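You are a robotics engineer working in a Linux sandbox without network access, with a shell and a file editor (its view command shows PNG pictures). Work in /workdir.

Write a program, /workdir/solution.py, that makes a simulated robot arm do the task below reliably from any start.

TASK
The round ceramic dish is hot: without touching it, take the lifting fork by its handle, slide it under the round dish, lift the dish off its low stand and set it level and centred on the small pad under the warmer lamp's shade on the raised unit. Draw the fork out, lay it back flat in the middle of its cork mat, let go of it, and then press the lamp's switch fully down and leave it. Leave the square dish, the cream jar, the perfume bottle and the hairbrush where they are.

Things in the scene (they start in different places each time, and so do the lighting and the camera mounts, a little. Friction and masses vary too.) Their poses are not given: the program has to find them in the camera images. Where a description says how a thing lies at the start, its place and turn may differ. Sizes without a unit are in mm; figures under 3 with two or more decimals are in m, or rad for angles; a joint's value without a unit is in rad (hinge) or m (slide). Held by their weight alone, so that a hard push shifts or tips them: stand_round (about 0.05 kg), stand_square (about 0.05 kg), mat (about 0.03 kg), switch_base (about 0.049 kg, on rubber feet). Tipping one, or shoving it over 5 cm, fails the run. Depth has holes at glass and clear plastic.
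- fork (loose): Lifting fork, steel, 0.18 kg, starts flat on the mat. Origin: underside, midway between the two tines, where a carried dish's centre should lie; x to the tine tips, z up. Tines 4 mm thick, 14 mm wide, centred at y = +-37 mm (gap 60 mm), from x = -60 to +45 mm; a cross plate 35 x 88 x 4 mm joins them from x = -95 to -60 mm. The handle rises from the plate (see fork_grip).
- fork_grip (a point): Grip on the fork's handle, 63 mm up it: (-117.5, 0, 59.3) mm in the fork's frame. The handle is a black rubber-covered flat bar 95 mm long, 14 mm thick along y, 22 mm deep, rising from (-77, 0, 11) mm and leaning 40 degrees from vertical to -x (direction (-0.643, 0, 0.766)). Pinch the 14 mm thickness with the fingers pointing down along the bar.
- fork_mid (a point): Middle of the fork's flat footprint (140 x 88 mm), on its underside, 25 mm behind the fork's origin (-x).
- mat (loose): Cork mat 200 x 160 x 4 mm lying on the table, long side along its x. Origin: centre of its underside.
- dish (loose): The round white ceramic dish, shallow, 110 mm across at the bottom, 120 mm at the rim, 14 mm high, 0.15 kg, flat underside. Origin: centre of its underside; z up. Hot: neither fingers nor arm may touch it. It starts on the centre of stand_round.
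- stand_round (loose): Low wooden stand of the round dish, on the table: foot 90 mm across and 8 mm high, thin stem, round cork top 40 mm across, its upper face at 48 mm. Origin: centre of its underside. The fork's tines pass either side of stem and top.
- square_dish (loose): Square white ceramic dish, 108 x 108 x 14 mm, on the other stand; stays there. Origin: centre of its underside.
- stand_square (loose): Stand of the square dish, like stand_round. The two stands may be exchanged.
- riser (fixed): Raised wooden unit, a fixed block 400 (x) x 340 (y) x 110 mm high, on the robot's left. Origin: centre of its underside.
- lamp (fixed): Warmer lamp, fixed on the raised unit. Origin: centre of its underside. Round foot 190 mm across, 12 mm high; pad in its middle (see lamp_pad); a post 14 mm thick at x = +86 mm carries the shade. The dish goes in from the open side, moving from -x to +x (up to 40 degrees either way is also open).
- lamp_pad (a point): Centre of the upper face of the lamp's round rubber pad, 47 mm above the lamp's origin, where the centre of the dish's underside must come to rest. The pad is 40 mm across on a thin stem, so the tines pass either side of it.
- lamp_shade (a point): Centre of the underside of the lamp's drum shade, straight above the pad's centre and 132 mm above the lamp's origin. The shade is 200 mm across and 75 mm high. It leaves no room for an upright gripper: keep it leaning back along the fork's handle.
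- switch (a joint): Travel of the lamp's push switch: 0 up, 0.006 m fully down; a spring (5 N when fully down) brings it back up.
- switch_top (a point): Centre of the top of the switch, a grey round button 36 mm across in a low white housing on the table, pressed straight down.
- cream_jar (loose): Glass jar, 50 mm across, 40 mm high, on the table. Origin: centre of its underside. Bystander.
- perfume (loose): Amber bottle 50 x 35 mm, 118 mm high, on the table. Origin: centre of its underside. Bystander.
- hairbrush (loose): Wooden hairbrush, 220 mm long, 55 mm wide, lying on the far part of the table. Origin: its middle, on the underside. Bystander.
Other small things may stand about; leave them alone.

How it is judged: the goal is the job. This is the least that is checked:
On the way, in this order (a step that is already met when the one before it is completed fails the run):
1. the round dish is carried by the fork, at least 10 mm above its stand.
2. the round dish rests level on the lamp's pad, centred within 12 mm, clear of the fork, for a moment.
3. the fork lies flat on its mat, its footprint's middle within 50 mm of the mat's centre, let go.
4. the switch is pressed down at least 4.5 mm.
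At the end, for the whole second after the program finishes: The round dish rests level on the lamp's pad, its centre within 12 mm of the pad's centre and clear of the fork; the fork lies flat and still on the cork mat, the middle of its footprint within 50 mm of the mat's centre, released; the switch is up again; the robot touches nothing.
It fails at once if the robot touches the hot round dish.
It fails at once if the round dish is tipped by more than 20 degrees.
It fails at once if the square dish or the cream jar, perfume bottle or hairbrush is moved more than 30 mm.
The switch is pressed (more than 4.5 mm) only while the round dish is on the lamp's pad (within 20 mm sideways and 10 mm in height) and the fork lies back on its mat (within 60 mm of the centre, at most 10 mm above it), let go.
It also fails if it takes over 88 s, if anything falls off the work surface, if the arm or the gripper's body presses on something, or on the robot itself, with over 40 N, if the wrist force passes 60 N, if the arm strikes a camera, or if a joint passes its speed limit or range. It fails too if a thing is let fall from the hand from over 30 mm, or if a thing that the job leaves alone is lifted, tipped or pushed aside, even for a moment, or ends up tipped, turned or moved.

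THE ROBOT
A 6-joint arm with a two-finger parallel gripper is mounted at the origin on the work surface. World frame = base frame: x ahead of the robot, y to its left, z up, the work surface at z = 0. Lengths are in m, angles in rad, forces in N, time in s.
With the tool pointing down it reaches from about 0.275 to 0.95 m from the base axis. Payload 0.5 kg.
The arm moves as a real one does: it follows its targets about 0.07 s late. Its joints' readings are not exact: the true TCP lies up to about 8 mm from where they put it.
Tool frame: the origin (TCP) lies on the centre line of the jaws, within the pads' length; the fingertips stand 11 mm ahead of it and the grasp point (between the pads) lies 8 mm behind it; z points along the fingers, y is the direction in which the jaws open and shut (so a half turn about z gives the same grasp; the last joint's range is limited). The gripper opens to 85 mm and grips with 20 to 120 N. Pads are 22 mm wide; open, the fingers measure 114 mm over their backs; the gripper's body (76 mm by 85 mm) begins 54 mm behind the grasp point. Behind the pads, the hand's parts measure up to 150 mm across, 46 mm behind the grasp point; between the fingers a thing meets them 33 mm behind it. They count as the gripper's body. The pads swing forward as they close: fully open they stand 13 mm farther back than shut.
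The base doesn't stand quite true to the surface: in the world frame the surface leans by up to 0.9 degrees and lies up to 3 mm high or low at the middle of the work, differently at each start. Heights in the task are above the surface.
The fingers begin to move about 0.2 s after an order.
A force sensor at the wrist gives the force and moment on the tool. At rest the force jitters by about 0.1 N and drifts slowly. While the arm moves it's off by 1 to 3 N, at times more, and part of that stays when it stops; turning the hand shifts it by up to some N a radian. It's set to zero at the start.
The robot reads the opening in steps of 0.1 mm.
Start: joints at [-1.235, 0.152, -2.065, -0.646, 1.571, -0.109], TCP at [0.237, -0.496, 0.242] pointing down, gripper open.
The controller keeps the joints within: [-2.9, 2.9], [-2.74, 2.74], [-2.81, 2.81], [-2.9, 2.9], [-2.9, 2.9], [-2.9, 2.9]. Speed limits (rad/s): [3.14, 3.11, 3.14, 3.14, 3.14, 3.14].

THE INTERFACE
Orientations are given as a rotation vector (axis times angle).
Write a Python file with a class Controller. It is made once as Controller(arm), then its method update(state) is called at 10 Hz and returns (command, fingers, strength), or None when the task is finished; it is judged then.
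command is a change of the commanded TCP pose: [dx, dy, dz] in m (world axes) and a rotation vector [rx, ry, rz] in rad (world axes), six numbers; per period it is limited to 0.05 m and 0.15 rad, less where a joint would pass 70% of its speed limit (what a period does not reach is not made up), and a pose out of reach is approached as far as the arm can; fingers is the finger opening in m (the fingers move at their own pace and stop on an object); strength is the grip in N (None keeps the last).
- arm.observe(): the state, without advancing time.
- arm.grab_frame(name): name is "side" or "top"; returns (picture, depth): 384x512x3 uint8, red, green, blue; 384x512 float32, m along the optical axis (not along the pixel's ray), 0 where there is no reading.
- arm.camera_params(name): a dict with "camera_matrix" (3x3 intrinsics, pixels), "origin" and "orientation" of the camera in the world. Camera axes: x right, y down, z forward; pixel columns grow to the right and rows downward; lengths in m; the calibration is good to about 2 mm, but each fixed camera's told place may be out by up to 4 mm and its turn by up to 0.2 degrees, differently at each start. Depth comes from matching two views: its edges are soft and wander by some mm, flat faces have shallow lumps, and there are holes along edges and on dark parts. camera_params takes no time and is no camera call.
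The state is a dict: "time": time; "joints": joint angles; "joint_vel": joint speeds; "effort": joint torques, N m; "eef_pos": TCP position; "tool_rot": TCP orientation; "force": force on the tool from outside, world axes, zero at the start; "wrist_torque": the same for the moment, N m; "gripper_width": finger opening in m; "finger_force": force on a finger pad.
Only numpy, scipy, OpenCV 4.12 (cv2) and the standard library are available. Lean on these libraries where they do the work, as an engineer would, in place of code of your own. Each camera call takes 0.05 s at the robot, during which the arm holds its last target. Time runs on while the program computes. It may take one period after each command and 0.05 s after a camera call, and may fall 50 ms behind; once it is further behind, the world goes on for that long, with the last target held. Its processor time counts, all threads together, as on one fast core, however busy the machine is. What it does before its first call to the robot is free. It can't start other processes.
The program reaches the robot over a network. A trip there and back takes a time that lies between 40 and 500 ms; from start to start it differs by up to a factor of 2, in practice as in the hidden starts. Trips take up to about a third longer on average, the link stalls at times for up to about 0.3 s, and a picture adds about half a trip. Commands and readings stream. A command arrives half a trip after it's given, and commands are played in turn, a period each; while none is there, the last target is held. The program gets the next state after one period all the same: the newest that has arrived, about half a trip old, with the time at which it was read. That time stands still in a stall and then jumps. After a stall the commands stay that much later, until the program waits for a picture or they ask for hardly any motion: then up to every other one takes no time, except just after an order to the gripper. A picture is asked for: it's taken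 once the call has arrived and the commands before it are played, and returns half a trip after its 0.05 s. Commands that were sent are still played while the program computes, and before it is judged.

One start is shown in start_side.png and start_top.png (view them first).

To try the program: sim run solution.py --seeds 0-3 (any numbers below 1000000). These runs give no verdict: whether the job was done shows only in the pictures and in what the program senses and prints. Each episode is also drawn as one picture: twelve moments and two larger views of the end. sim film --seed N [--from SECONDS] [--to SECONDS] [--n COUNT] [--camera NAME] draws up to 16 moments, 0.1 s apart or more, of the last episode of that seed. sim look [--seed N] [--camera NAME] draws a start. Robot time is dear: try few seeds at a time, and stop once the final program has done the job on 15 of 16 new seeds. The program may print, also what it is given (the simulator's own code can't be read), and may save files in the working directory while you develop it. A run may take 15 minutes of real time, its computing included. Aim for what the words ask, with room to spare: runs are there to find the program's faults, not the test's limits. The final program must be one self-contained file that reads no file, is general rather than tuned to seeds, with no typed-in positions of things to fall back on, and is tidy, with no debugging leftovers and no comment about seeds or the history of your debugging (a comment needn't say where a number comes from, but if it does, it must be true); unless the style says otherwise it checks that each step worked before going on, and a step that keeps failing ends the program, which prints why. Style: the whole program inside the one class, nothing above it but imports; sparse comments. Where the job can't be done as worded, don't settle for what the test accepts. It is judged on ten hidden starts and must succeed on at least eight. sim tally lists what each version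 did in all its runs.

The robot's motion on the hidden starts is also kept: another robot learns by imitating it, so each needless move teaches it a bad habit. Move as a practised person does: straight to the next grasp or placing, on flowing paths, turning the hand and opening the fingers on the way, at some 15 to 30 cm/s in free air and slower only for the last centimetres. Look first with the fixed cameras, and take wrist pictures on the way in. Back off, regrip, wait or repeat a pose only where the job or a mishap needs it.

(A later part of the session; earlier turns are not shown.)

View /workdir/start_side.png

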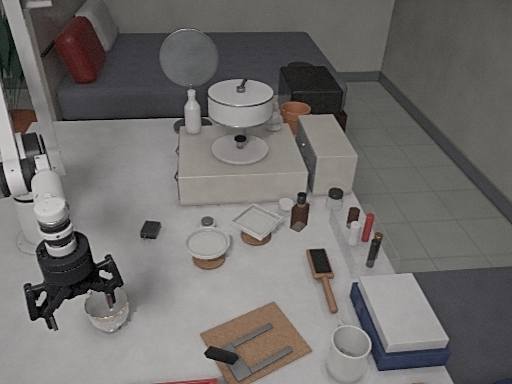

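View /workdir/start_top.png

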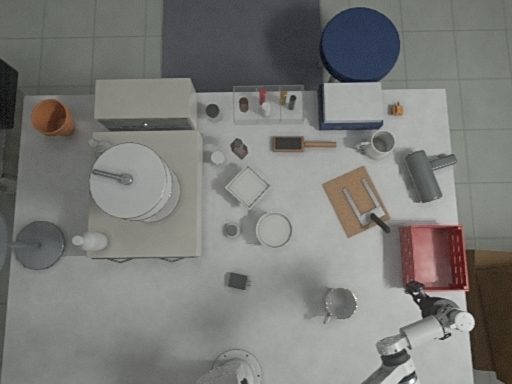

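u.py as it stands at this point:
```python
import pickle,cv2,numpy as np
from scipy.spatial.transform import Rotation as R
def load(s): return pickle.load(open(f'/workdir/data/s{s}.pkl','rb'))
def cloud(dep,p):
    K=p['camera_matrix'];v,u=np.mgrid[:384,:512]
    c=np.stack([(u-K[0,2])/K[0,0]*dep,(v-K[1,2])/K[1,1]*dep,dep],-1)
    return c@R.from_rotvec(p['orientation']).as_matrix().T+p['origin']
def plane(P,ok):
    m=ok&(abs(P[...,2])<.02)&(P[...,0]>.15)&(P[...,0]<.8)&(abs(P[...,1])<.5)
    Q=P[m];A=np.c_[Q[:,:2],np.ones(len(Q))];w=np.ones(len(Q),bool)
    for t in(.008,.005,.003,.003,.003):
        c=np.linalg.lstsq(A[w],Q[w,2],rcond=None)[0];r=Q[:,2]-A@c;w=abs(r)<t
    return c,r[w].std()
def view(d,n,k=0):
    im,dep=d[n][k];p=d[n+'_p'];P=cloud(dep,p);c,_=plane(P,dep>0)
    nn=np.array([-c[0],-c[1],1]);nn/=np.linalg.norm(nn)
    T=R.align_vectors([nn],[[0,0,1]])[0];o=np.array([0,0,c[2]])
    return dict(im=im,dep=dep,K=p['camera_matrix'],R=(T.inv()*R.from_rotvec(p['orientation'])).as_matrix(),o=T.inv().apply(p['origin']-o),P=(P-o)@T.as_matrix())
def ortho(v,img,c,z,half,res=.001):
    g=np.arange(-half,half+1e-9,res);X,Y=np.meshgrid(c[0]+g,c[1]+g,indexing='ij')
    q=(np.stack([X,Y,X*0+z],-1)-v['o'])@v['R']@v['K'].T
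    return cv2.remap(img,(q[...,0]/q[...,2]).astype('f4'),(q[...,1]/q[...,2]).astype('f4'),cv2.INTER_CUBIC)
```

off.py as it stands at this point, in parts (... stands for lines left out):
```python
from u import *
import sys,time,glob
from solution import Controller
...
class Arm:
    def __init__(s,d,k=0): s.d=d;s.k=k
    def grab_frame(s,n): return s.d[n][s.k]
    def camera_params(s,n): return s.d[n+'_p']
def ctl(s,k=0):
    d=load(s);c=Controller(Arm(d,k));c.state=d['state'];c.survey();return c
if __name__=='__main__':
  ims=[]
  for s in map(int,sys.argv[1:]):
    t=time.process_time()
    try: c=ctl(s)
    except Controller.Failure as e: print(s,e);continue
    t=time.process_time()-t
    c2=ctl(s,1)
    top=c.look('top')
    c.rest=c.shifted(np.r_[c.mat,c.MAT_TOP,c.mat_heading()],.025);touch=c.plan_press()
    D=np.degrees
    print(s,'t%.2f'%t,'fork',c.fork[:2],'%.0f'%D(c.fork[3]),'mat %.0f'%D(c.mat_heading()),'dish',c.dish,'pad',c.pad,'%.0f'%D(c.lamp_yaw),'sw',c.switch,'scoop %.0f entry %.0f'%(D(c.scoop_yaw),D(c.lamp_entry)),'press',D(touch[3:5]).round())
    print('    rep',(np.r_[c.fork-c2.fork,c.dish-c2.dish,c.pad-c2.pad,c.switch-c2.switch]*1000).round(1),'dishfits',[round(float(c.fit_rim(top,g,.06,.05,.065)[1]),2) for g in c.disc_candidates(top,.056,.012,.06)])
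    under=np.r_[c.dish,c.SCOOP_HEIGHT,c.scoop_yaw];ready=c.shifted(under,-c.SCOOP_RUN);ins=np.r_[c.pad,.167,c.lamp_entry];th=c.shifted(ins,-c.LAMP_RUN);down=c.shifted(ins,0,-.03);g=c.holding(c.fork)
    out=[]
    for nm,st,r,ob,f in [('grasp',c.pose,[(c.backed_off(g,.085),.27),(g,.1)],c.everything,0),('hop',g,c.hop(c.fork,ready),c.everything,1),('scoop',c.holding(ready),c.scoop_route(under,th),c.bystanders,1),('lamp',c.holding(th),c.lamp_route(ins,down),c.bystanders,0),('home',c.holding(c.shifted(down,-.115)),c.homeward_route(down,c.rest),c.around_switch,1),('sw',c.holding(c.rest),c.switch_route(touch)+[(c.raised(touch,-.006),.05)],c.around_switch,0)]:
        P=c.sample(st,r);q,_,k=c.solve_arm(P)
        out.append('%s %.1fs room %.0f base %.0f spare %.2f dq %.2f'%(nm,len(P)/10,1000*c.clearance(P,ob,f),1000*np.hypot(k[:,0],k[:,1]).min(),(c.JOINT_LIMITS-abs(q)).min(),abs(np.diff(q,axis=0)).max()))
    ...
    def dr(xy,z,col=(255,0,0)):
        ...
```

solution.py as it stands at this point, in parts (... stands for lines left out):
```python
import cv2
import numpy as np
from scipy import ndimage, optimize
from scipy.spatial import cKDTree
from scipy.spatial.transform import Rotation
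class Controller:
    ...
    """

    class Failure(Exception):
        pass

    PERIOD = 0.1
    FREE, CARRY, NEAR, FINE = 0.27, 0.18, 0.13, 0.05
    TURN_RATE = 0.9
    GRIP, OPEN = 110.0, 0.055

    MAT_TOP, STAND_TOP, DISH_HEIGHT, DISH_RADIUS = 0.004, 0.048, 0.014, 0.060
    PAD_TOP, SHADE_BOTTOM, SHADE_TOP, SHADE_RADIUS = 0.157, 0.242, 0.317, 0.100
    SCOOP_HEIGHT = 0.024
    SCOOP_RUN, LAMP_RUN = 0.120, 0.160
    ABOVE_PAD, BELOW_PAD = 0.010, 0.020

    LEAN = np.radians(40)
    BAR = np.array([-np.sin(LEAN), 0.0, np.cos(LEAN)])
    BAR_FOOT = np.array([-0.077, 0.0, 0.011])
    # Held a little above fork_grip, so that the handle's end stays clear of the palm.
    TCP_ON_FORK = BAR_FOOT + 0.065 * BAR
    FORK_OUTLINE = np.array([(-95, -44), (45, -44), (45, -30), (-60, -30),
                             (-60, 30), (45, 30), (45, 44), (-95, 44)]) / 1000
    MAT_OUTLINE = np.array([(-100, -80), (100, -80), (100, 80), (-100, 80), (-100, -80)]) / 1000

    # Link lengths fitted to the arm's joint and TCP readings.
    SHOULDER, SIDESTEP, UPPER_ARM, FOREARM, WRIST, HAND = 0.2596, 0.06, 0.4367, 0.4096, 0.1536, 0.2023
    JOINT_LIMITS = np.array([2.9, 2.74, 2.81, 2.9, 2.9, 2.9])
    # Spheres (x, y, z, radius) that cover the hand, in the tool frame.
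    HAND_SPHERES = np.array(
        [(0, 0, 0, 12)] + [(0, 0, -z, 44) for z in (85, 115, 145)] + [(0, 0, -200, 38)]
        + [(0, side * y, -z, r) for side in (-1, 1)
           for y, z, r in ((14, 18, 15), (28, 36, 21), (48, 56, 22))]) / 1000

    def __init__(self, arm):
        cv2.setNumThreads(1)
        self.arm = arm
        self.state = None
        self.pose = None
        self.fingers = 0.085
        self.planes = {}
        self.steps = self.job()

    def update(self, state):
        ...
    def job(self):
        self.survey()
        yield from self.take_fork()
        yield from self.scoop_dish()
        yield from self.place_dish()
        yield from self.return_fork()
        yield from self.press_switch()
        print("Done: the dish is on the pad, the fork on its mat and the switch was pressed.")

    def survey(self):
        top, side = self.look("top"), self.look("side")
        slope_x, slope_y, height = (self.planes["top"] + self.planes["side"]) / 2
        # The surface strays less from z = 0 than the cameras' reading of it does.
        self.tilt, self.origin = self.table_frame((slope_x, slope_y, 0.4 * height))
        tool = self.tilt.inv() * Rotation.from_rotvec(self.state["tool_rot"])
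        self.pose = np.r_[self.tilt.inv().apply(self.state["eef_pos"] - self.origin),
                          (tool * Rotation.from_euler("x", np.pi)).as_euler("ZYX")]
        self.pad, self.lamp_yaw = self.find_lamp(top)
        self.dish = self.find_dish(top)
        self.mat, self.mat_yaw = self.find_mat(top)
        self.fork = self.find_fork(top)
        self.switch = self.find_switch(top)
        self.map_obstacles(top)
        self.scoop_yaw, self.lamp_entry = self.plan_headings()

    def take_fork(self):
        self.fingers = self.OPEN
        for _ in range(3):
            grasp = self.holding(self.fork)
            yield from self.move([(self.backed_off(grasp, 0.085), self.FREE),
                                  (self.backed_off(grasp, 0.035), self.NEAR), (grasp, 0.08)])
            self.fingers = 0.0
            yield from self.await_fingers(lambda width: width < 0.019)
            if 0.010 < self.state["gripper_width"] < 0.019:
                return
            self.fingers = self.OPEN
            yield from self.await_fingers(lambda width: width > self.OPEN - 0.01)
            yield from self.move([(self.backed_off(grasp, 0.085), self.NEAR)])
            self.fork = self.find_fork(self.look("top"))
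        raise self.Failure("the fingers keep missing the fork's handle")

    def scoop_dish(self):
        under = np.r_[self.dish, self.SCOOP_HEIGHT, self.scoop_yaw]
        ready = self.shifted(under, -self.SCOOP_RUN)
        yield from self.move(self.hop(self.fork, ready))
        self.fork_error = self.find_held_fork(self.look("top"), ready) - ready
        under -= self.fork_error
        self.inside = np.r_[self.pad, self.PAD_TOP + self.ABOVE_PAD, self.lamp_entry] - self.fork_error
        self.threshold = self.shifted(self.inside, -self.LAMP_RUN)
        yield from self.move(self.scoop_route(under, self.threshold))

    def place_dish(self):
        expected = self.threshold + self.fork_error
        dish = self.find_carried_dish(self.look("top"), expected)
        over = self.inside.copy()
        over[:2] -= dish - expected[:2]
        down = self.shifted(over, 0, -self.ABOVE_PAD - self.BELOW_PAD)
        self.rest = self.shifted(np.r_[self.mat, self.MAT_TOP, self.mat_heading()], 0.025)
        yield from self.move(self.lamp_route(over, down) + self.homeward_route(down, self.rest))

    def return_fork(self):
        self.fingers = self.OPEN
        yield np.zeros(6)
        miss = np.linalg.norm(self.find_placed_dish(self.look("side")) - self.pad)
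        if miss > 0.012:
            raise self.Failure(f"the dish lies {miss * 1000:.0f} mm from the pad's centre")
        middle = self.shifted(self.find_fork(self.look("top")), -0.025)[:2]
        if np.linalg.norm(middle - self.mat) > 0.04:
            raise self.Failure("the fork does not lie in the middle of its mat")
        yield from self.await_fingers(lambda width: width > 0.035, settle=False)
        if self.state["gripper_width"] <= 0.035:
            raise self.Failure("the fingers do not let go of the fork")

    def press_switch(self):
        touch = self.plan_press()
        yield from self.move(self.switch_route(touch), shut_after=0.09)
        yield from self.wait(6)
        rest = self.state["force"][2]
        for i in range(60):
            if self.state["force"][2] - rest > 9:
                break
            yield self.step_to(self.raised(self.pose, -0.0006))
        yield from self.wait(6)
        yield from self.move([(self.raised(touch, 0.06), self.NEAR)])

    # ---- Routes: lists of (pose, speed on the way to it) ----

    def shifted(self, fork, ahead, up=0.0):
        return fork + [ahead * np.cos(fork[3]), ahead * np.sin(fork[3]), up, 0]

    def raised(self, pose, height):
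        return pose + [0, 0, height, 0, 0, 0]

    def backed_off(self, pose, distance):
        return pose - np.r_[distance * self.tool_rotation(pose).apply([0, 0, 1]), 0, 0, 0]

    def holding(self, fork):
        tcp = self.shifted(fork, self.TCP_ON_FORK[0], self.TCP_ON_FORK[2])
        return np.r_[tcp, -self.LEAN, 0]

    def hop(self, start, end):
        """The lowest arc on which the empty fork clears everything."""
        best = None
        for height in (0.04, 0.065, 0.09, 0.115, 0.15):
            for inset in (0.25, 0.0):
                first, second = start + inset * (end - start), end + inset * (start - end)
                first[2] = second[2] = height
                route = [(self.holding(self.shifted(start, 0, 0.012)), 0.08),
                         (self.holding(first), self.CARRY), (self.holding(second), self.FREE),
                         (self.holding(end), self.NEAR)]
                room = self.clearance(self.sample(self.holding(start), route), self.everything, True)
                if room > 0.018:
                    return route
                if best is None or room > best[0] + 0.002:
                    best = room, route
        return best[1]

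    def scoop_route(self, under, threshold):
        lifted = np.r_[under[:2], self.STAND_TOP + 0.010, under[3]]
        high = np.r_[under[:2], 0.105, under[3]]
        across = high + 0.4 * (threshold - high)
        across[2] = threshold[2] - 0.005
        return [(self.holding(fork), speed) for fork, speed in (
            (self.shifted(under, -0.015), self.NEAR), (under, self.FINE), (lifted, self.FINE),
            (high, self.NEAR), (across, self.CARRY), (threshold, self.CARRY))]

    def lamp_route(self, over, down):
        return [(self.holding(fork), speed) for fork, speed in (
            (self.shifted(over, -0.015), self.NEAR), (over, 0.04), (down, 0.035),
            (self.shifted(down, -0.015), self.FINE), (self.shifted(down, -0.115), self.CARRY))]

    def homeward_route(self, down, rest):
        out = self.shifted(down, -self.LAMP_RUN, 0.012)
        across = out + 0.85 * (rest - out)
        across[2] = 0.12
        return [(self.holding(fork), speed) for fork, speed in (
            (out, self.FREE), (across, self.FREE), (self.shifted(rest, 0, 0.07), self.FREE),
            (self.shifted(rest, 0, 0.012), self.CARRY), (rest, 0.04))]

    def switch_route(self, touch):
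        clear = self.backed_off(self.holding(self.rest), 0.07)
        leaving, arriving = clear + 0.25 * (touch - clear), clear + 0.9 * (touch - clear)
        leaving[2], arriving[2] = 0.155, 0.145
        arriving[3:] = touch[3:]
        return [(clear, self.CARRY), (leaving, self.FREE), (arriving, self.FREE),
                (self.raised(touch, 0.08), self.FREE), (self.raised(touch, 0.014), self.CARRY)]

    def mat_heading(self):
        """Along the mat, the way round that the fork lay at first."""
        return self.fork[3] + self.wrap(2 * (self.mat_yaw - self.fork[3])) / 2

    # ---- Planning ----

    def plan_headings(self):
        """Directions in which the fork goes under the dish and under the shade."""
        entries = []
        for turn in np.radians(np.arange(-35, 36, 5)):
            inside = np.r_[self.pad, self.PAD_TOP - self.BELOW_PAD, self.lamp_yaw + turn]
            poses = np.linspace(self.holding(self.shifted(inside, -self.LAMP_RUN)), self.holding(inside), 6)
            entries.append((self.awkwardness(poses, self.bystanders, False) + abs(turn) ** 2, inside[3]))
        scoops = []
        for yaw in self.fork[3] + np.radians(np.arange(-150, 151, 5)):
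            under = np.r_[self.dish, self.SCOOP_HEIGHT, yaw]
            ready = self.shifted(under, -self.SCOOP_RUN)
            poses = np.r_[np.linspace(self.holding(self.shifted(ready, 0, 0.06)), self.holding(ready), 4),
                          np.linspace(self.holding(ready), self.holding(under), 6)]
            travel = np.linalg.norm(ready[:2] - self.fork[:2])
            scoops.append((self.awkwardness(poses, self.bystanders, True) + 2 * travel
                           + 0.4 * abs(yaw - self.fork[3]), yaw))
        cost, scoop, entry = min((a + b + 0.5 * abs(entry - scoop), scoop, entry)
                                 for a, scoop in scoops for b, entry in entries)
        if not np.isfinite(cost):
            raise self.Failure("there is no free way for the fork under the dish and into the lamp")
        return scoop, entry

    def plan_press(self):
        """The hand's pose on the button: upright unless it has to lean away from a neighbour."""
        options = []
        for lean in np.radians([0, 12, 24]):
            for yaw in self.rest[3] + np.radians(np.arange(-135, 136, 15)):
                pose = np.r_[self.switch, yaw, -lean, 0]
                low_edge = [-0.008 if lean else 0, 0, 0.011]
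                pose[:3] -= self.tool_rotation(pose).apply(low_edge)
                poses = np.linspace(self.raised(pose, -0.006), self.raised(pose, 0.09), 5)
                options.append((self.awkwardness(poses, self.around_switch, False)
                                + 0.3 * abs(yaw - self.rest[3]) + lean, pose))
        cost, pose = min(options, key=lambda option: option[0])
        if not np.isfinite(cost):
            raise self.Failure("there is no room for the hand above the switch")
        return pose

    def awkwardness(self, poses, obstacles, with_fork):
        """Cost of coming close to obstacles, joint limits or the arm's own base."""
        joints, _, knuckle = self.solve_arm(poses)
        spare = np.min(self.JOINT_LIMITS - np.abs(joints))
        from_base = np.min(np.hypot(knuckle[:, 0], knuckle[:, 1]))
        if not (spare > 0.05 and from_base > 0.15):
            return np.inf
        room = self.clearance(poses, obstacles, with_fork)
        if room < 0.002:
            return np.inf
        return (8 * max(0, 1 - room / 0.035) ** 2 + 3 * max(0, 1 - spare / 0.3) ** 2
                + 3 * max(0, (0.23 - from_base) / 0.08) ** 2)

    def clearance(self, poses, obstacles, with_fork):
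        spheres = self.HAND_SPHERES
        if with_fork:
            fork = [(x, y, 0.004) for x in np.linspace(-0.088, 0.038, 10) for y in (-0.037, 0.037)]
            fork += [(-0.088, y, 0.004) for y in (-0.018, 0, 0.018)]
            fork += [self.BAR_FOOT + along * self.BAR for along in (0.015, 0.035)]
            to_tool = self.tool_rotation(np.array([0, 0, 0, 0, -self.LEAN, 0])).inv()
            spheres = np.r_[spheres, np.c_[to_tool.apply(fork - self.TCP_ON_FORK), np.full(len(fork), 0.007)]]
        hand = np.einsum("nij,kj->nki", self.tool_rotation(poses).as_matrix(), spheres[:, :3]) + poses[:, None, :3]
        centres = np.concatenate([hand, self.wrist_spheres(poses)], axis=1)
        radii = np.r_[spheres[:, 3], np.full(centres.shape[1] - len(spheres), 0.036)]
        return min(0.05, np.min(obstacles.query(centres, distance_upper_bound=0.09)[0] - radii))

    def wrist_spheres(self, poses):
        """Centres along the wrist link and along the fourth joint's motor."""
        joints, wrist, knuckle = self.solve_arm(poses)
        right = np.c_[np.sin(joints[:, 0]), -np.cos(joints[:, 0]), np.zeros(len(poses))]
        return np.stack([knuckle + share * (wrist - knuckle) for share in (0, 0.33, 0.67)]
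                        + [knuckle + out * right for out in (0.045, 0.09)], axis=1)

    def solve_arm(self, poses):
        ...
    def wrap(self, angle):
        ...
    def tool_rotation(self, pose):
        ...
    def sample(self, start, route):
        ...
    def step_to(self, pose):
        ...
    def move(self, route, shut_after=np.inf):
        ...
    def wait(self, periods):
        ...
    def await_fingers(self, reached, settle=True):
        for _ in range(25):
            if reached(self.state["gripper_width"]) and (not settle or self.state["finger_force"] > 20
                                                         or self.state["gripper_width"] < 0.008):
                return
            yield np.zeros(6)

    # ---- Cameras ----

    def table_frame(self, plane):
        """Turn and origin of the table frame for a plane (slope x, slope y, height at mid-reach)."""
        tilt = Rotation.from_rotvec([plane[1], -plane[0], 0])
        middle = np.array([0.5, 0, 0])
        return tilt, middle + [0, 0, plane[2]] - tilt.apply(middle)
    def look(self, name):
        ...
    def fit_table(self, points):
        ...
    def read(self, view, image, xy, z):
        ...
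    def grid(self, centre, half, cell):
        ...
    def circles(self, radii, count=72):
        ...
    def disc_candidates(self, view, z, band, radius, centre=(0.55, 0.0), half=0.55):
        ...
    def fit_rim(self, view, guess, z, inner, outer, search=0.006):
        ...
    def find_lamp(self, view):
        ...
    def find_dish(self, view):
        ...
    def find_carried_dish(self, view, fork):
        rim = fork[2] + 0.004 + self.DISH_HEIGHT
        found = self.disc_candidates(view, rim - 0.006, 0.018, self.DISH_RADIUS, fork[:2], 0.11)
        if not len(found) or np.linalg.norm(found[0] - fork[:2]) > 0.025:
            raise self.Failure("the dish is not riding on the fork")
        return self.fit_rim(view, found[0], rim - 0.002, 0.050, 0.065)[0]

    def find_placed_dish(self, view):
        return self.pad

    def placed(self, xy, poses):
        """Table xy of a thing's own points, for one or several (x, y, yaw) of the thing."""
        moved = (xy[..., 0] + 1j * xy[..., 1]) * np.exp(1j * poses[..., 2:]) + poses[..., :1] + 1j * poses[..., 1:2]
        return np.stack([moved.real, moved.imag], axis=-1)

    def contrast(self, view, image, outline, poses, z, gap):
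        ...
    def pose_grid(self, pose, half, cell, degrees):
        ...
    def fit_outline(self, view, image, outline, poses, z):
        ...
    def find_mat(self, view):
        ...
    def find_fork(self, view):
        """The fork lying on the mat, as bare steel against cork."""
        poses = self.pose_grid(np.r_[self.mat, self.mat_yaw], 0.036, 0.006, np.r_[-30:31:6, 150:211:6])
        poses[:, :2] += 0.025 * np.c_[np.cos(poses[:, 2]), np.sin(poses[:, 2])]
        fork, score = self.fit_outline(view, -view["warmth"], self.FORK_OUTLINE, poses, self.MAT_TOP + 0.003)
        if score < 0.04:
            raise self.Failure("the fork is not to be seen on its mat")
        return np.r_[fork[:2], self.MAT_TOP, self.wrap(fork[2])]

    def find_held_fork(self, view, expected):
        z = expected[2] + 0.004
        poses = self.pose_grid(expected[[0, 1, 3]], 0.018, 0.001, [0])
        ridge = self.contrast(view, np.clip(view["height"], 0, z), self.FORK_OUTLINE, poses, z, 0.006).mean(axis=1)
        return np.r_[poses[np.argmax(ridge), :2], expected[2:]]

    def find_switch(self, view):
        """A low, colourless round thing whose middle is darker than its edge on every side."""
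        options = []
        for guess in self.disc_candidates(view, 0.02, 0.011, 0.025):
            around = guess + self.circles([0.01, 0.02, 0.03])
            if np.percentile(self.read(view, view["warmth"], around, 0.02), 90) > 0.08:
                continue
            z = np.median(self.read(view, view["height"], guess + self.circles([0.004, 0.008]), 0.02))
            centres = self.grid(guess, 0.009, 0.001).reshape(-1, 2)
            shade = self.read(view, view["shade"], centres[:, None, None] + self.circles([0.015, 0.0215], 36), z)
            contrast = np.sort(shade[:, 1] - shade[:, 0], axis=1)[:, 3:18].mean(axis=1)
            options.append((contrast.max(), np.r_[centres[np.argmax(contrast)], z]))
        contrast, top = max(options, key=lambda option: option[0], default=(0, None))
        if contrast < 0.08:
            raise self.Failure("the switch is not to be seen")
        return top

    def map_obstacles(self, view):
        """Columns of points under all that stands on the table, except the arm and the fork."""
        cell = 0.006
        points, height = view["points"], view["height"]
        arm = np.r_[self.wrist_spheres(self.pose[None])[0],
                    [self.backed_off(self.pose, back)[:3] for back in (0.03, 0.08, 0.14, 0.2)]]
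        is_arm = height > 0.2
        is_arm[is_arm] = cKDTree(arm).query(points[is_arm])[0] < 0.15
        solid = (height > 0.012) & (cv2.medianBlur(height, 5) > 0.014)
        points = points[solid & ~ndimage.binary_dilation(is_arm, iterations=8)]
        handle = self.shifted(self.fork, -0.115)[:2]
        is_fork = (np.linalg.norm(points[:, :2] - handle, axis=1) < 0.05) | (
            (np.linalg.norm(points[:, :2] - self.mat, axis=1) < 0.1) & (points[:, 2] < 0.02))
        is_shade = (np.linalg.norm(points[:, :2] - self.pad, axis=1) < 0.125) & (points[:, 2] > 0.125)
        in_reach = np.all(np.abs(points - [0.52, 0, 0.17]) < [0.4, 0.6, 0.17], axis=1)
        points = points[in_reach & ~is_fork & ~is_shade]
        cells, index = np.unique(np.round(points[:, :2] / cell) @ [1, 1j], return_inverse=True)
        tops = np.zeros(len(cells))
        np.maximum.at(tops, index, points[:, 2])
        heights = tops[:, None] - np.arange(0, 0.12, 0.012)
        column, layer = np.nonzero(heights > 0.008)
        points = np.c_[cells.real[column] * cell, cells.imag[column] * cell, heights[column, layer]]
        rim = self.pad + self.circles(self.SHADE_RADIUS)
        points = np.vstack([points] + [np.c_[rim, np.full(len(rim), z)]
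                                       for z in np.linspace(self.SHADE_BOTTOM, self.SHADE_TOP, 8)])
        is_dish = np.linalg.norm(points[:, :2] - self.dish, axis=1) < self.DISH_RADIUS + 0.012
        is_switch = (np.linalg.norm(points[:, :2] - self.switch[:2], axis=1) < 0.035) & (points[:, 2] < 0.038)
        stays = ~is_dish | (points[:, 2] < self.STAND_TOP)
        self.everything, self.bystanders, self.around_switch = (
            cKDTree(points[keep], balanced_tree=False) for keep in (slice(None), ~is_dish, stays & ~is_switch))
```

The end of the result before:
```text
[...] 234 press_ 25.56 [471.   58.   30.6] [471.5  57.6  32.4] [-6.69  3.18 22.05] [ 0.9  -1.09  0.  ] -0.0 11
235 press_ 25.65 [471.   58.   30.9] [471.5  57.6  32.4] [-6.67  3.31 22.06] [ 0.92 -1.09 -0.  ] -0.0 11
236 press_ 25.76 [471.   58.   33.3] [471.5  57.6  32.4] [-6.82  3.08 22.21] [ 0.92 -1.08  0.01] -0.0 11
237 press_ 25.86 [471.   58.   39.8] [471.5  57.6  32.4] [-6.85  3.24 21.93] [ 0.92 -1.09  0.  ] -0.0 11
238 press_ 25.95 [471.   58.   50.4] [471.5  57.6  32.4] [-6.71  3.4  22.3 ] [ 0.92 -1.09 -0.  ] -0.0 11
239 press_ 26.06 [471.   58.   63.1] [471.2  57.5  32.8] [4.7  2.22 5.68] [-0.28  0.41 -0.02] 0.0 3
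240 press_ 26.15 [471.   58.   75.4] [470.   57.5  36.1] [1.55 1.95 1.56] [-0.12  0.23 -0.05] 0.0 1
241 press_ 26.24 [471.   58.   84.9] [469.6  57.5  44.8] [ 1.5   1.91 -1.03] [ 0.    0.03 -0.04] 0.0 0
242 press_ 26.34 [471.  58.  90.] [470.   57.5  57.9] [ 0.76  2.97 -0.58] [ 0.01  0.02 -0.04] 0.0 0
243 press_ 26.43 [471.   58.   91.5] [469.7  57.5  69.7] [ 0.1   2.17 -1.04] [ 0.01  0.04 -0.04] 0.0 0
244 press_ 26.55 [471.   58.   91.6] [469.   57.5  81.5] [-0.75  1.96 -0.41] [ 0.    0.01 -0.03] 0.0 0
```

```bash
cd /workdir; cat > fr.py <<'E'
from u import *
import sys
from solution import Controller
np.set_printoptions(precision=1,suppress=True,linewidth=200)
class A:
    def grab_frame(s,n): return s.f['f']
    def camera_params(s,n): return s.f['p']
def run(seed):
    r=pickle.load(open(f'data/r{seed}.pkl','rb'));a=A();c=Controller(a);c.__dict__.update(r['v']);V=[]
    for f in r['frames']: a.f=f;v=c.look(f['n']);v['im']=f['f'][0];v['pose']=f['pose'];V.append(v)
    return c,V,r
def crop(c,v,xy,z,half,lines,img=None,n=400):
    cell=2*half/n;g=c.grid(xy,half,cell)
    im=np.dstack([c.read(v,v['im'][...,k],g,z) for k in(2,1,0)]) if img is None else cv2.applyColorMap(np.clip(c.read(v,img,g,z),0,255).astype('u1'),cv2.COLORMAP_TURBO)
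    im=np.ascontiguousarray(im.astype('u1'))
    for l,col in lines: cv2.polylines(im,[np.round(((l-xy+half)/cell)[:,::-1]*16).astype('i4')],True,col,1,cv2.LINE_AA,4)
    return im[::-1,::-1]
if __name__=='__main__':
  rows=[]
  for s in sys.argv[1:]:
    c,V,r=run(s)
    ready=c.shifted(np.r_[c.dish,c.SCOOP_HEIGHT,c.scoop_yaw],-c.SCOOP_RUN);f=c.find_held_fork(V[2],ready)
    L=[(c.placed(c.FORK_OUTLINE,f[[0,1,3]]),(0,0,255))];m=c.shifted(ready,-.025)[:2]
    e=c.threshold+c.fork_error;d=c.find_carried_dish(V[3],e);p=c.find_placed_dish(V[4])
    print(s,'fork_err',(f-ready)[:2]*1000,'dish on fork err',(d-e[:2])*1000,'placed',(p-c.pad)*1000 if np.size(p)==2 else p)
    rows.append(np.hstack([crop(c,V[2],m,.028,.11,[]),crop(c,V[2],m,.028,.11,L,V[2]['height']*6000+20),crop(c,V[3],d,.183,.11,[(d+c.circles(.06),(0,0,255))]),crop(c,V[1],c.pad,.157,.11,[(c.pad+c.circles(.02),(0,0,255))]),crop(c,V[4],c.pad,.171,.11,[(c.pad+c.circles(.06),(0,0,255))])]))
  cv2.imwrite('o.png',np.vstack(rows))
E
python3 fr.py 1; python3 - <<'E'
from fr import *
c,V,r=run(1)
cv2.imwrite('w.png',cv2.resize(np.hstack([V[1]['im'][60:190,140:290],V[4]['im'][60:190,140:290]]),None,fx=6,fy=6,interpolation=cv2.INTER_CUBIC)[...,::-1])
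E
```

View /workdir/o.png

View /workdir/w.png

```text
1 fork_err [-5.  9.] dish on fork err [ 4. -2.] placed [0. 0.]
```

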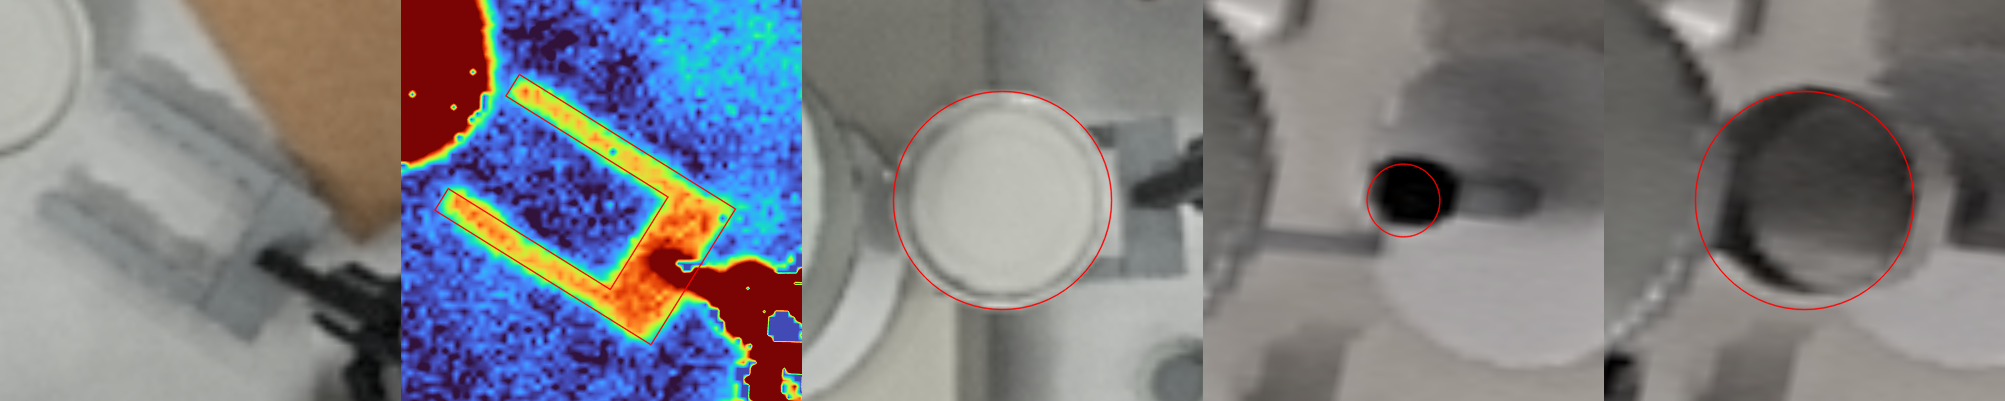

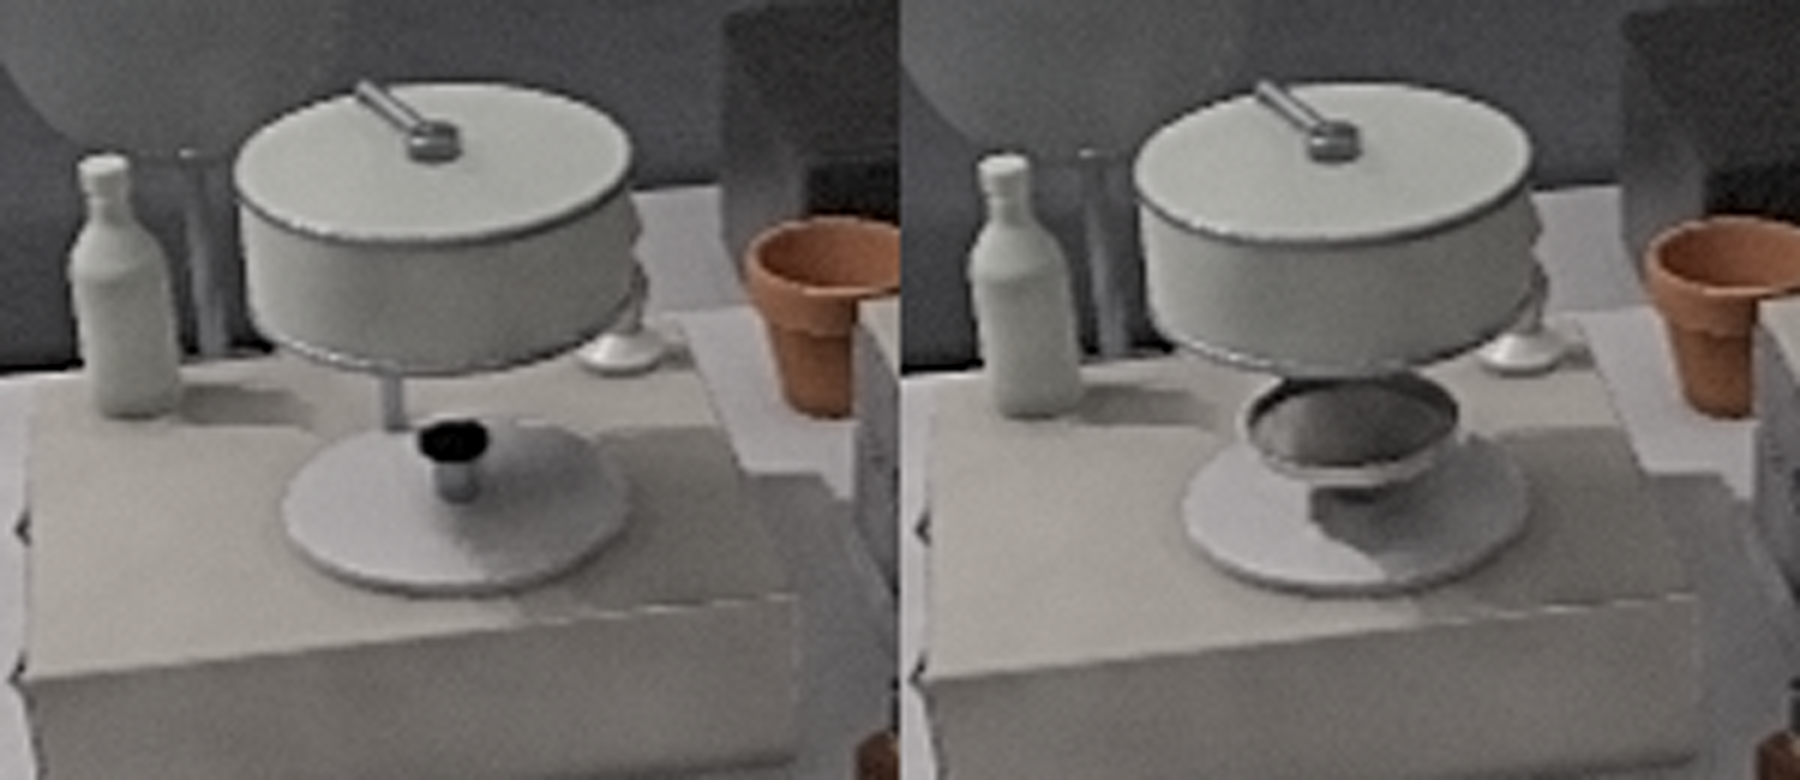

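```bash
cd /workdir; python3 - <<'E'
s=open('solution.py').read()
a=s.index('    def take_fork(');b=s.index('    def mat_heading(')
s=s[:a]+'''    def take_fork(self):
        self.fingers = self.OPEN
        for _ in range(3):
            grasp = self.holding(self.fork)
            yield from self.move(self.grasp_route(grasp))
            self.fingers = 0.0
            yield from self.wait_until(lambda: self.state["finger_force"] > 0.5 * self.GRIP
                                       or self.state["gripper_width"] < 0.005)
            if 0.009 < self.state["gripper_width"] < 0.018:
                return
            self.fingers = self.OPEN
            yield from self.wait_until(self.fingers_open)
            yield from self.move([(self.backed_off(grasp, 0.085), self.NEAR)])
            self.fork = self.find_fork(self.look("top"))
        raise self.Failure("the fingers keep missing the fork's handle")

    def scoop_dish(self):
        under = np.r_[self.dish, self.SCOOP_HEIGHT, self.scoop_yaw]
        ready = self.shifted(under, -self.SCOOP_RUN)
        yield from self.move(self.hop_route(self.fork, ready))
        self.fork_error = self.find_held_fork(self.look("top"), ready) - ready
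        self.inside = np.r_[self.pad, self.PAD_TOP + self.ABOVE_PAD, self.lamp_entry] - self.fork_error
        self.threshold = self.shifted(self.inside, -self.LAMP_RUN)
        self.empty_load = self.load()
        yield from self.move(self.scoop_route(under - self.fork_error, self.threshold))

    def place_dish(self):
        expected = self.threshold + self.fork_error
        over = self.inside.copy()
        over[:2] -= self.find_carried_dish(self.look("top"), expected) - expected[:2]
        down = self.shifted(over, 0, -self.ABOVE_PAD - self.BELOW_PAD)
        self.rest = self.shifted(np.r_[self.mat, self.MAT_TOP, self.mat_heading()], self.FORK_MID)
        lowered, loads = self.holding(down)[2] + 0.006, []
        for command in self.move(self.lamp_route(over, down) + self.homeward_route(down, self.rest)):
            if self.tcp()[2] < lowered:
                loads.append(self.load() - self.empty_load)
                if len(loads) == 5 and np.median(loads) > 0.22:
                    raise self.Failure("the pad has not taken the dish's weight")
            yield command

    def release_fork(self):
        self.fingers = self.OPEN
        yield np.zeros(6)
        miss = np.linalg.norm(self.find_placed_dish(self.look("side")) - self.pad_from_side)
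        if miss > 0.012:
            raise self.Failure(f"the dish lies {miss * 1000:.0f} mm from the pad's centre")
        middle = self.shifted(self.find_fork(self.look("top")), -self.FORK_MID)[:2]
        if np.linalg.norm(middle - self.mat) > 0.04:
            raise self.Failure("the fork does not lie in the middle of its mat")
        yield from self.wait_until(self.fingers_open)
        if not self.fingers_open():
            raise self.Failure("the fingers do not let go of the fork")

    def press_switch(self):
        # Only across the fork does its error tell how the arm and the camera disagree.
        across = np.array([-np.sin(self.scoop_yaw), np.cos(self.scoop_yaw), 0, 0, 0, 0])
        seen = self.plan_press()
        touch = seen - across * (across[:2] @ self.fork_error[:2])
        start = self.pose
        for command in self.move(self.switch_route(touch)):
            if np.linalg.norm(self.pose[:3] - start[:3]) > 0.1:
                self.fingers = 0.0
            yield command
        for retry in (False, True):
            if retry:
                yield from self.move([(self.raised(seen, self.HOVER), self.NEAR)])
            travel = yield from self.push_down(touch[2])
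            yield from self.move([(self.raised(self.pose, 0.06), self.NEAR)], guarded=False)
            if travel > 0.0048:
                return
        raise self.Failure("the button does not go fully down")

    def push_down(self, expected):
        """Press until the hard stop is felt; returns how far the button went.

        Readings come late, so the target leads the last one by no more than the travel
        that the spring's force says is left, and creeps beyond that.
        """
        free_forces, free_height, last_time = [], expected + self.HOVER, None
        while self.pose[2] > expected - 0.022:
            height, force = self.tcp()[2], self.state["force"][2]
            fresh, last_time = self.state["time"] != last_time, self.state["time"]
            if fresh and height < expected + self.HOVER + 0.002 and (height > expected + 0.010 or not free_forces):
                free_forces.append(force)
            target = expected + 0.010
            if free_forces and height < expected + self.HOVER - 0.002:
                push = force - np.median(free_forces)
                if push > 7.5:
                    return free_height - height
                if push < 1.0:
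                    free_height = height
                left = 0.0055 * np.clip((4.8 - push) / 4, 0, 1)
                target = min(height - left, self.pose[2] - (0.00015 if fresh else 0))
            yield self.step_to(self.raised(self.pose, np.clip(target - self.pose[2], -0.0015, 0)))
        return 0.0

    # ---- Routes: lists of (pose, speed on the way to it) ----

    def shifted(self, fork, ahead, up=0.0):
        return fork + [ahead * np.cos(fork[3]), ahead * np.sin(fork[3]), up, 0]

    def raised(self, pose, height):
        return pose + [0, 0, height, 0, 0, 0]

    def backed_off(self, pose, distance):
        return pose - np.r_[distance * self.tool_rotation(pose).apply([0, 0, 1]), 0, 0, 0]

    def between(self, start, end, share, height):
        point = start + share * (end - start)
        point[2] = height
        return point

    def holding(self, fork):
        tcp = self.shifted(fork, self.TCP_ON_FORK[0], self.TCP_ON_FORK[2])
        return np.r_[tcp, -self.LEAN, 0]

    def fork_route(self, *legs):
        return [(self.holding(fork), speed) for fork, speed in legs]

    def first_clear(self, start, routes, obstacles, spheres, wanted=0.02):
        """The first of the routes that keeps its distance, or else the one that comes nearest to that."""
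        best_room, best = 0.0, None
        for route in routes:
            room = self.clearance(self.sample(start, route), obstacles, spheres)
            if room > best_room + 0.002:
                best_room, best = room, route
            if best_room > wanted:
                break
        if best is None:
            raise self.Failure("something stands in the way")
        return best

    def grasp_route(self, grasp):
        routes = ([(self.backed_off(grasp, back), self.FREE), (self.backed_off(grasp, 0.03), self.CARRY),
                   (grasp, 0.08)] for back in (0.09, 0.12, 0.15))
        return self.first_clear(self.pose, routes, self.everything, self.hand_spheres, 0.03)

    def hop_route(self, start, end):
        routes = (self.fork_route((self.shifted(start, 0, 0.012), 0.08),
                                  (self.between(start, end, inset, height), self.CARRY),
                                  (self.between(end, start, inset, height), self.FREE), (end, self.NEAR))
                  for height in (0.04, 0.065, 0.09, 0.12) for inset in (0.25, 0.0))
        return self.first_clear(self.holding(start), routes, self.everything, self.fork_spheres, 0.016)

    def scoop_route(self, under, threshold):
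        lifted = np.r_[under[:2], self.STAND_TOP + 0.010, under[3]]
        carries = (self.fork_route((self.between(under, threshold, 0, height), self.NEAR),
                                   (self.between(under, threshold, share, threshold[2] - 0.005), self.CARRY),
                                   (threshold, self.CARRY))
                   for height, share in ((0.095, 0.45), (0.12, 0.3), (0.15, 0.15)))
        return (self.fork_route((self.shifted(under, -0.015), self.NEAR), (under, self.FINE), (lifted, self.FINE))
                + self.first_clear(self.holding(lifted), carries, self.bystanders, self.dish_spheres))

    def lamp_route(self, over, down):
        return self.fork_route((self.shifted(over, -0.015), self.NEAR), (over, 0.04), (down, 0.035),
                               (self.shifted(down, -0.015), self.FINE), (self.shifted(down, -0.11), self.CARRY))

    def homeward_route(self, down, rest):
        out = self.shifted(down, -self.LAMP_RUN, 0.015)
        routes = (self.fork_route((self.between(out, rest, 0.3, height + 0.03), self.FREE),
                                  (self.between(out, rest, share, height), self.FREE),
                                  (self.shifted(rest, 0, 0.06), self.FREE),
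                                  (self.shifted(rest, 0, 0.012), self.CARRY), (rest, 0.04))
                  for height, share in ((0.11, 0.85), (0.14, 0.95), (0.16, 1.0)))
        return (self.fork_route((out, self.FREE))
                + self.first_clear(self.holding(out), routes, self.afterwards, self.fork_spheres))

    def switch_route(self, touch):
        clear = self.backed_off(self.pose, 0.085)
        routes = ([(clear, self.CARRY), (self.between(clear, touch, 0.2, height + 0.015), self.FREE),
                   (np.r_[self.between(clear, touch, share, height)[:3], touch[3:]], self.FREE),
                   (self.raised(touch, 0.07), self.FREE), (self.raised(touch, self.HOVER), self.CARRY)]
                  for height, share in ((0.145, 0.85), (0.17, 1.0)))
        return self.first_clear(self.pose, routes, self.afterwards, self.hand_spheres)

'''+s[b:]
s=s.replace("self.return_fork()","self.release_fork()")
s=s.replace("self.bystanders, False)","self.bystanders, self.hand_spheres)").replace("self.bystanders, True)","self.bystanders, self.fork_spheres)").replace("self.around_switch, False)","self.afterwards, self.hand_spheres)").replace("around_switch","afterwards")
a=s.index('    def clearance(');b=s.index('        hand = np.einsum')
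s=s[:a]+'    def clearance(self, poses, obstacles, spheres):\n'+s[b:]
s=s.replace("with_fork","spheres")
a=s.index('    # Spheres (x, y');b=s.index('    def __init__')
s=s[:a]+'\n'+s[b:]
s=s.replace('''        self.steps = self.job()
''','''        self.hand_spheres, self.fork_spheres, self.dish_spheres = self.cover_with_spheres()
        self.steps = self.job()
''')
s=s.replace('''    def wrist_spheres(''','''    def cover_with_spheres(self):
        """Spheres (x, y, z, radius) in the tool frame: hand; hand and fork; hand, fork and dish."""
        hand = np.array([(0, 0, 0, 12), (0, 0, -200, 38)] + [(0, 0, -back, 44) for back in (85, 115, 145)]
                        + [(0, side * y, -back, radius) for side in (-1, 1)
                           for y, back, radius in ((14, 18, 15), (28, 36, 21), (48, 56, 22))]) / 1000
        fork = [(x, y, 0.004) for x in np.linspace(-0.088, 0.038, 10) for y in (-0.037, 0.037)]
        fork += [(-0.088, y, 0.004) for y in (-0.018, 0, 0.018)]
        fork += [self.BAR_FOOT + along * self.BAR for along in (0.015, 0.035)]
        dish = [(x, y, 0.011) for x, y in self.circles(self.DISH_RADIUS - 0.007, 24)]
        to_tool = self.tool_rotation(np.array([0, 0, 0, 0, -self.LEAN, 0])).inv()
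        fork, dish = (np.c_[to_tool.apply(part - self.TCP_ON_FORK), np.full(len(part), 0.007)] for part in (fork, dish))
        return hand, np.r_[hand, fork], np.r_[hand, fork, dish]

    def wrist_spheres(''')
a=s.index('    def move(');b=s.index('    # ---- Cameras')
s=s[:a]+'''    def move(self, route, guarded=True):
        for pose in self.sample(self.pose, route):
            if guarded and np.linalg.norm(self.state["force"]) > 30:
                raise self.Failure("the hand has run into something")
            yield self.step_to(pose)

    def wait_until(self, condition):
        for _ in range(30):
            if condition():
                return
            yield np.zeros(6)

    def tcp(self):
        return self.tilt.inv().apply(self.state["eef_pos"] - self.origin)

    def load(self):
        """Wrist moment about the jaws' axis; it grows with the weight on the tines."""
        return -Rotation.from_rotvec(self.state["tool_rot"]).inv().apply(self.state["wrist_torque"])[1]

    def fingers_open(self):
        return self.state["gripper_width"] > 0.035

'''+s[b:]
s=s.replace('''np.r_[self.tilt.inv().apply(self.state["eef_pos"] - self.origin),
                          (tool''','''np.r_[self.tcp(), (tool''')
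s=s.replace('''        self.dish = self.find_dish(top)
''','''        self.pad_from_side = self.find_pad(side)
        self.dish = self.find_dish(top)
''')
s=s.replace("TURN_RATE = 0.9","TURN_RATE = 1.25").replace("0.010, 0.020\n","0.010, 0.019\n    HOVER = 0.018\n").replace("    FORK_OUTLINE = ","    FORK_MID = 0.025\n    FORK_OUTLINE = ").replace("+= 0.025 * np.c_","+= self.FORK_MID * np.c_")
s=s.replace('''    def find_placed_dish(self, view):
        return self.pad
''','''    def find_pad(self, view):
        """The black pad as the side camera sees it."""
        places = self.grid(self.pad, 0.045, 0.001)
        shade = ndimage.gaussian_filter(self.read(view, view["shade"], places, self.PAD_TOP - 0.002), 2)
        labels, _ = ndimage.label(shade < 0.6 * shade.min() + 0.4 * np.median(shade))
        return places[labels == labels.flat[np.argmin(shade)]].mean(axis=0)

    def find_placed_dish(self, view):
        rim = self.PAD_TOP + self.DISH_HEIGHT
        floor = self.read(view, view["height"], self.pad_from_side + self.circles([0.025, 0.035]), rim - 0.01)
        if abs(np.median(floor) - (rim - 0.01)) > 0.015:
            raise self.Failure("the dish is not on the lamp's pad")
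        return self.fit_rim(view, self.pad_from_side, rim, 0.0525, 0.0645, search=0.018)[0]
''')
s=s.replace('''        return np.r_[poses[np.argmax(ridge), :2], expected[2:]]''','''        if ridge.max() < 0.005:
            raise self.Failure("the fork is not where the hand should be holding it")
        return np.r_[poses[np.argmax(ridge), :2], expected[2:]]''').replace("0.018, 0.001, [0]","0.022, 0.001, [0]")
s=s.replace("np.r_[centres[np.argmax(contrast)], z]","np.r_[centres[np.argmax(contrast)], z + 0.002]")
open('solution.py','w').write(s)

s=open('off.py').read()
a=s.index("    for nm,st,r,ob,f in");b=s.index("        P=c.sample")
s=s[:a]+'''    gr=c.grasp_route(g);p0=c.pose;c.pose=c.holding(c.rest);sr=c.switch_route(touch)
    for nm,st,r,ob,f in [('grasp',p0,gr,c.everything,c.hand_spheres),('hop',g,c.hop_route(c.fork,ready),c.everything,c.fork_spheres),('slide',c.holding(ready),c.scoop_route(under,th)[:3],c.bystanders,c.fork_spheres),('carry',c.holding(c.shifted(under,0,.024)),c.scoop_route(under,th)[3:],c.bystanders,c.dish_spheres),('lamp',c.holding(th),c.lamp_route(ins,down),c.bystanders,c.hand_spheres),('home',c.holding(c.shifted(down,-.16,.015)),c.homeward_route(down,c.rest)[1:],c.afterwards,c.fork_spheres),('sw',c.holding(c.rest),sr+[(c.raised(touch,-.006),.05)],c.afterwards,c.hand_spheres)]:
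'''+s[b:]
s=s.replace("'%s %.1fs room %.0f base %.0f spare %.2f dq %.2f'","'%s %.1fs r%.0f b%.0f s%.2f dq%.2f'").replace("c2=ctl(s,1)","").replace("    print('    rep'","    0 and print('    rep'")
open('off.py','w').write(s)
E
sed -i 's/(p-c.pad)\*1000 if np.size(p)==2 else p/(p-c.pad_from_side)*1000,"side-top",(c.pad_from_side-c.pad)*1000/; s/^    ready=c.shifted/    c.pad_from_side=c.find_pad(V[1]);ready=c.shifted/; s/\[(c.pad+c.circles(.02)/[(c.pad_from_side+c.circles(.02)/; s/\[(c.pad+c.circles(.06)/[(p+c.circles(.06)/' fr.py
export OMP_NUM_THREADS=1 OPENBLAS_NUM_THREADS=1; python3 off.py 0 1 2 3 4 5 6 7 8 9 10 11; python3 fr.py 1
```

```text
0 t0.67 fork [ 0.635 -0.32 ] 28 mat 26 dish [ 0.51 -0.19] pad [0.458 0.294] 96 sw [0.508 0.049 0.023] scoop 88 entry 91 press [40. -0.]
    grasp 2.7s r50 b368 s0.58 dq0.11 | hop 2.1s r16 b452 s0.31 dq0.14 | slide 2.3s r50 b534 s0.31 dq0.03 | carry 2.8s r49 b334 s0.42 dq0.03 | lamp 3.7s r14 b312 s0.45 dq0.05 | home 2.7s r33 b334 s0.55 dq0.08 | sw 3.6s r33 b335 s0.49 dq0.07
1 t0.58 fork [ 0.507 -0.343] 43 mat 35 dish [ 0.456 -0.128] pad [0.542 0.301] 110 sw [0.471 0.058 0.023] scoop 58 entry 95 press [35. -0.]
    grasp 2.9s r36 b372 s0.60 dq0.13 | hop 1.4s r15 b374 s0.58 dq0.06 | slide 2.3s r29 b324 s0.44 dq0.03 | carry 2.7s r34 b324 s0.45 dq0.04 | lamp 3.7s r14 b414 s0.64 dq0.04 | home 2.9s r33 b384 s0.64 dq0.06 | sw 3.7s r50 b273 s0.33 dq0.08
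2 t0.49 fork [ 0.56  -0.376] 34 mat 41 dish [ 0.516 -0.151] pad [0.486 0.264] 82 sw [0.443 0.04  0.025] scoop 74 entry 77 press [41. -0.]
    grasp 2.7s r27 b379 s0.62 dq0.13 | hop 1.3s r18 b472 s0.50 dq0.13 | slide 2.3s r35 b453 s0.50 dq0.02 | carry 2.5s r36 b268 s0.40 dq0.04 | lamp 3.7s r14 b264 s0.33 dq0.06 | home 2.9s r23 b268 s0.38 dq0.05 | sw 3.8s r18 b289 s0.36 dq0.07
3 t0.57 fork [ 0.524 -0.321] 35 mat 31 dish [ 0.655 -0.181] pad [0.495 0.305] 98 sw [0.442 0.083 0.027] scoop 55 entry 83 press [-44.  -0.]
    grasp 2.8s r50 b354 s0.54 dq0.13 | hop 1.3s r22 b411 s0.64 dq0.08 | slide 2.3s r23 b488 s0.64 dq0.03 | carry 2.8s r34 b308 s0.49 dq0.03 | lamp 3.7s r14 b303 s0.43 dq0.05 | home 2.7s r38 b303 s0.46 dq0.06 | sw 3.7s r19 b241 s0.23 dq0.16
4 t0.61 fork [ 0.506 -0.281] 24 mat 28 dish [ 0.558 -0.119] pad [0.494 0.278] 108 sw [0.495 0.047 0.025] scoop 64 entry 93 press [28. -0.]
    grasp 2.6s r50 b298 s0.38 dq0.12 | hop 1.4s r22 b320 s0.44 dq0.15 | slide 2.3s r34 b415 s0.67 dq0.03 | carry 2.3s r29 b386 s0.67 dq0.04 | lamp 3.7s r14 b356 s0.57 dq0.04 | home 2.6s r34 b344 s0.52 dq0.09 | sw 3.5s r33 b274 s0.33 dq0.08
5 t0.54 fork [ 0.606 -0.354] 31 mat 39 dish [ 0.561 -0.176] pad [0.466 0.204] 90 sw [ 0.486 -0.026  0.023] scoop 66 entry 75 press [39. -0.]
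    grasp 2.7s r50 b376 s0.61 dq0.12 | hop 1.6s r19 b471 s0.63 dq0.13 | slide 2.3s r29 b467 s0.63 dq0.02 | carry 2.4s r36 b264 s0.41 dq0.04 | lamp 3.7s r14 b248 s0.29 dq0.06 | home 2.6s r37 b264 s0.39 dq0.06 | sw 3.5s r44 b335 s0.47 dq0.07
6 t0.85 fork [ 0.578 -0.402] 29 mat 30 dish [ 0.545 -0.204] pad [0.522 0.298] 102 sw [0.52  0.046 0.023] scoop 89 entry 92 press [60. -0.]
    grasp 2.7s r13 b385 s0.63 dq0.12 | hop 1.6s r15 b481 s0.33 dq0.14 | slide 2.3s r46 b572 s0.33 dq0.03 | carry 2.9s r47 b401 s0.43 dq0.03 | lamp 3.7s r14 b380 s0.62 dq0.04 | home 3.0s r16 b394 s0.63 dq0.05 | sw 3.9s r13 b351 s0.53 dq0.07
7 t0.68 fork [ 0.513 -0.222] 29 mat 29 dish [ 0.667 -0.092] pad [0.515 0.209] 74 sw [ 0.506 -0.028  0.023] scoop 34 entry 69 press [44. -0.]
    grasp 2.7s r50 b279 s0.33 dq0.12 | hop 1.2s r21 b300 s0.38 dq0.04 | slide 2.3s r22 b318 s0.43 dq0.03 | carry 2.1s r33 b259 s0.37 dq0.09 | lamp 3.7s r14 b256 s0.31 dq0.06 | home 2.1s r34 b259 s0.35 dq0.09 | sw 3.1s r26 b287 s0.36 dq0.09
8 t0.67 fork [ 0.563 -0.404] 18 mat 19 dish [ 0.542 -0.199] pad [0.501 0.292] 94 sw [0.469 0.031 0.025] scoop 63 entry 79 press [19. -0.]
    grasp 2.5s r31 b369 s0.58 dq0.11 | hop 1.4s r19 b432 s0.62 dq0.15 | slide 2.3s r30 b458 s0.62 dq0.02 | carry 2.8s r36 b288 s0.44 dq0.03 | lamp 3.7s r14 b286 s0.38 dq0.05 | home 2.9s r34 b287 s0.41 dq0.06 | sw 3.7s r36 b289 s0.37 dq0.07
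9 t0.64 fork [ 0.625 -0.268] 33 mat 41 dish [ 0.557 -0.081] pad [0.556 0.333] 110 sw [0.464 0.097 0.022] scoop 98 entry 100 press [41. -0.]
    grasp 2.7s r50 b357 s0.55 dq0.11 | hop 1.7s r14 b430 s0.34 dq0.15 | slide 2.3s r31 b544 s0.35 dq0.03 | carry 2.4s r37 b485 s0.46 dq0.03 | lamp 3.7s r14 b454 s0.64 dq0.04 | home 2.7s r34 b441 s0.63 dq0.06 | sw 3.7s r43 b305 s0.41 dq0.07
10 t0.67 fork [ 0.552 -0.315] 26 mat 23 dish [ 0.652 -0.124] pad [0.523 0.307] 98 sw [0.45  0.076 0.022] scoop 76 entry 83 press [23. -0.]
    grasp 2.6s r50 b340 s0.49 dq0.12 | hop 1.6s r19 b386 s0.61 dq0.15 | slide 2.3s r25 b551 s0.66 dq0.02 | carry 2.7s r26 b334 s0.55 dq0.03 | lamp 3.7s r14 b331 s0.50 dq0.05 | home 2.7s r35 b319 s0.48 dq0.08 | sw 3.6s r32 b261 s0.29 dq0.08
11 t0.60 fork [ 0.58  -0.373] 25 mat 32 dish [ 0.402 -0.193] pad [0.425 0.215] 76 sw [ 0.447 -0.008  0.025] scoop 75 entry 81 press [32. -0.]
    grasp 2.6s r47 b373 s0.59 dq0.12 | hop 2.5s r18 b444 s0.31 dq0.15 | slide 2.3s r45 b418 s0.31 dq0.03 | carry 2.4s r33 b266 s0.43 dq0.04 | lamp 3.7s r14 b236 s0.27 dq0.06 | home 2.7s r37 b266 s0.41 dq0.06 | sw 3.6s r30 b296 s0.36 dq0.07
1 fork_err [-5.  9.] dish on fork err [ 4. -2.] placed [ 0. -2.] side-top [ 5.6 -3.6]
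```

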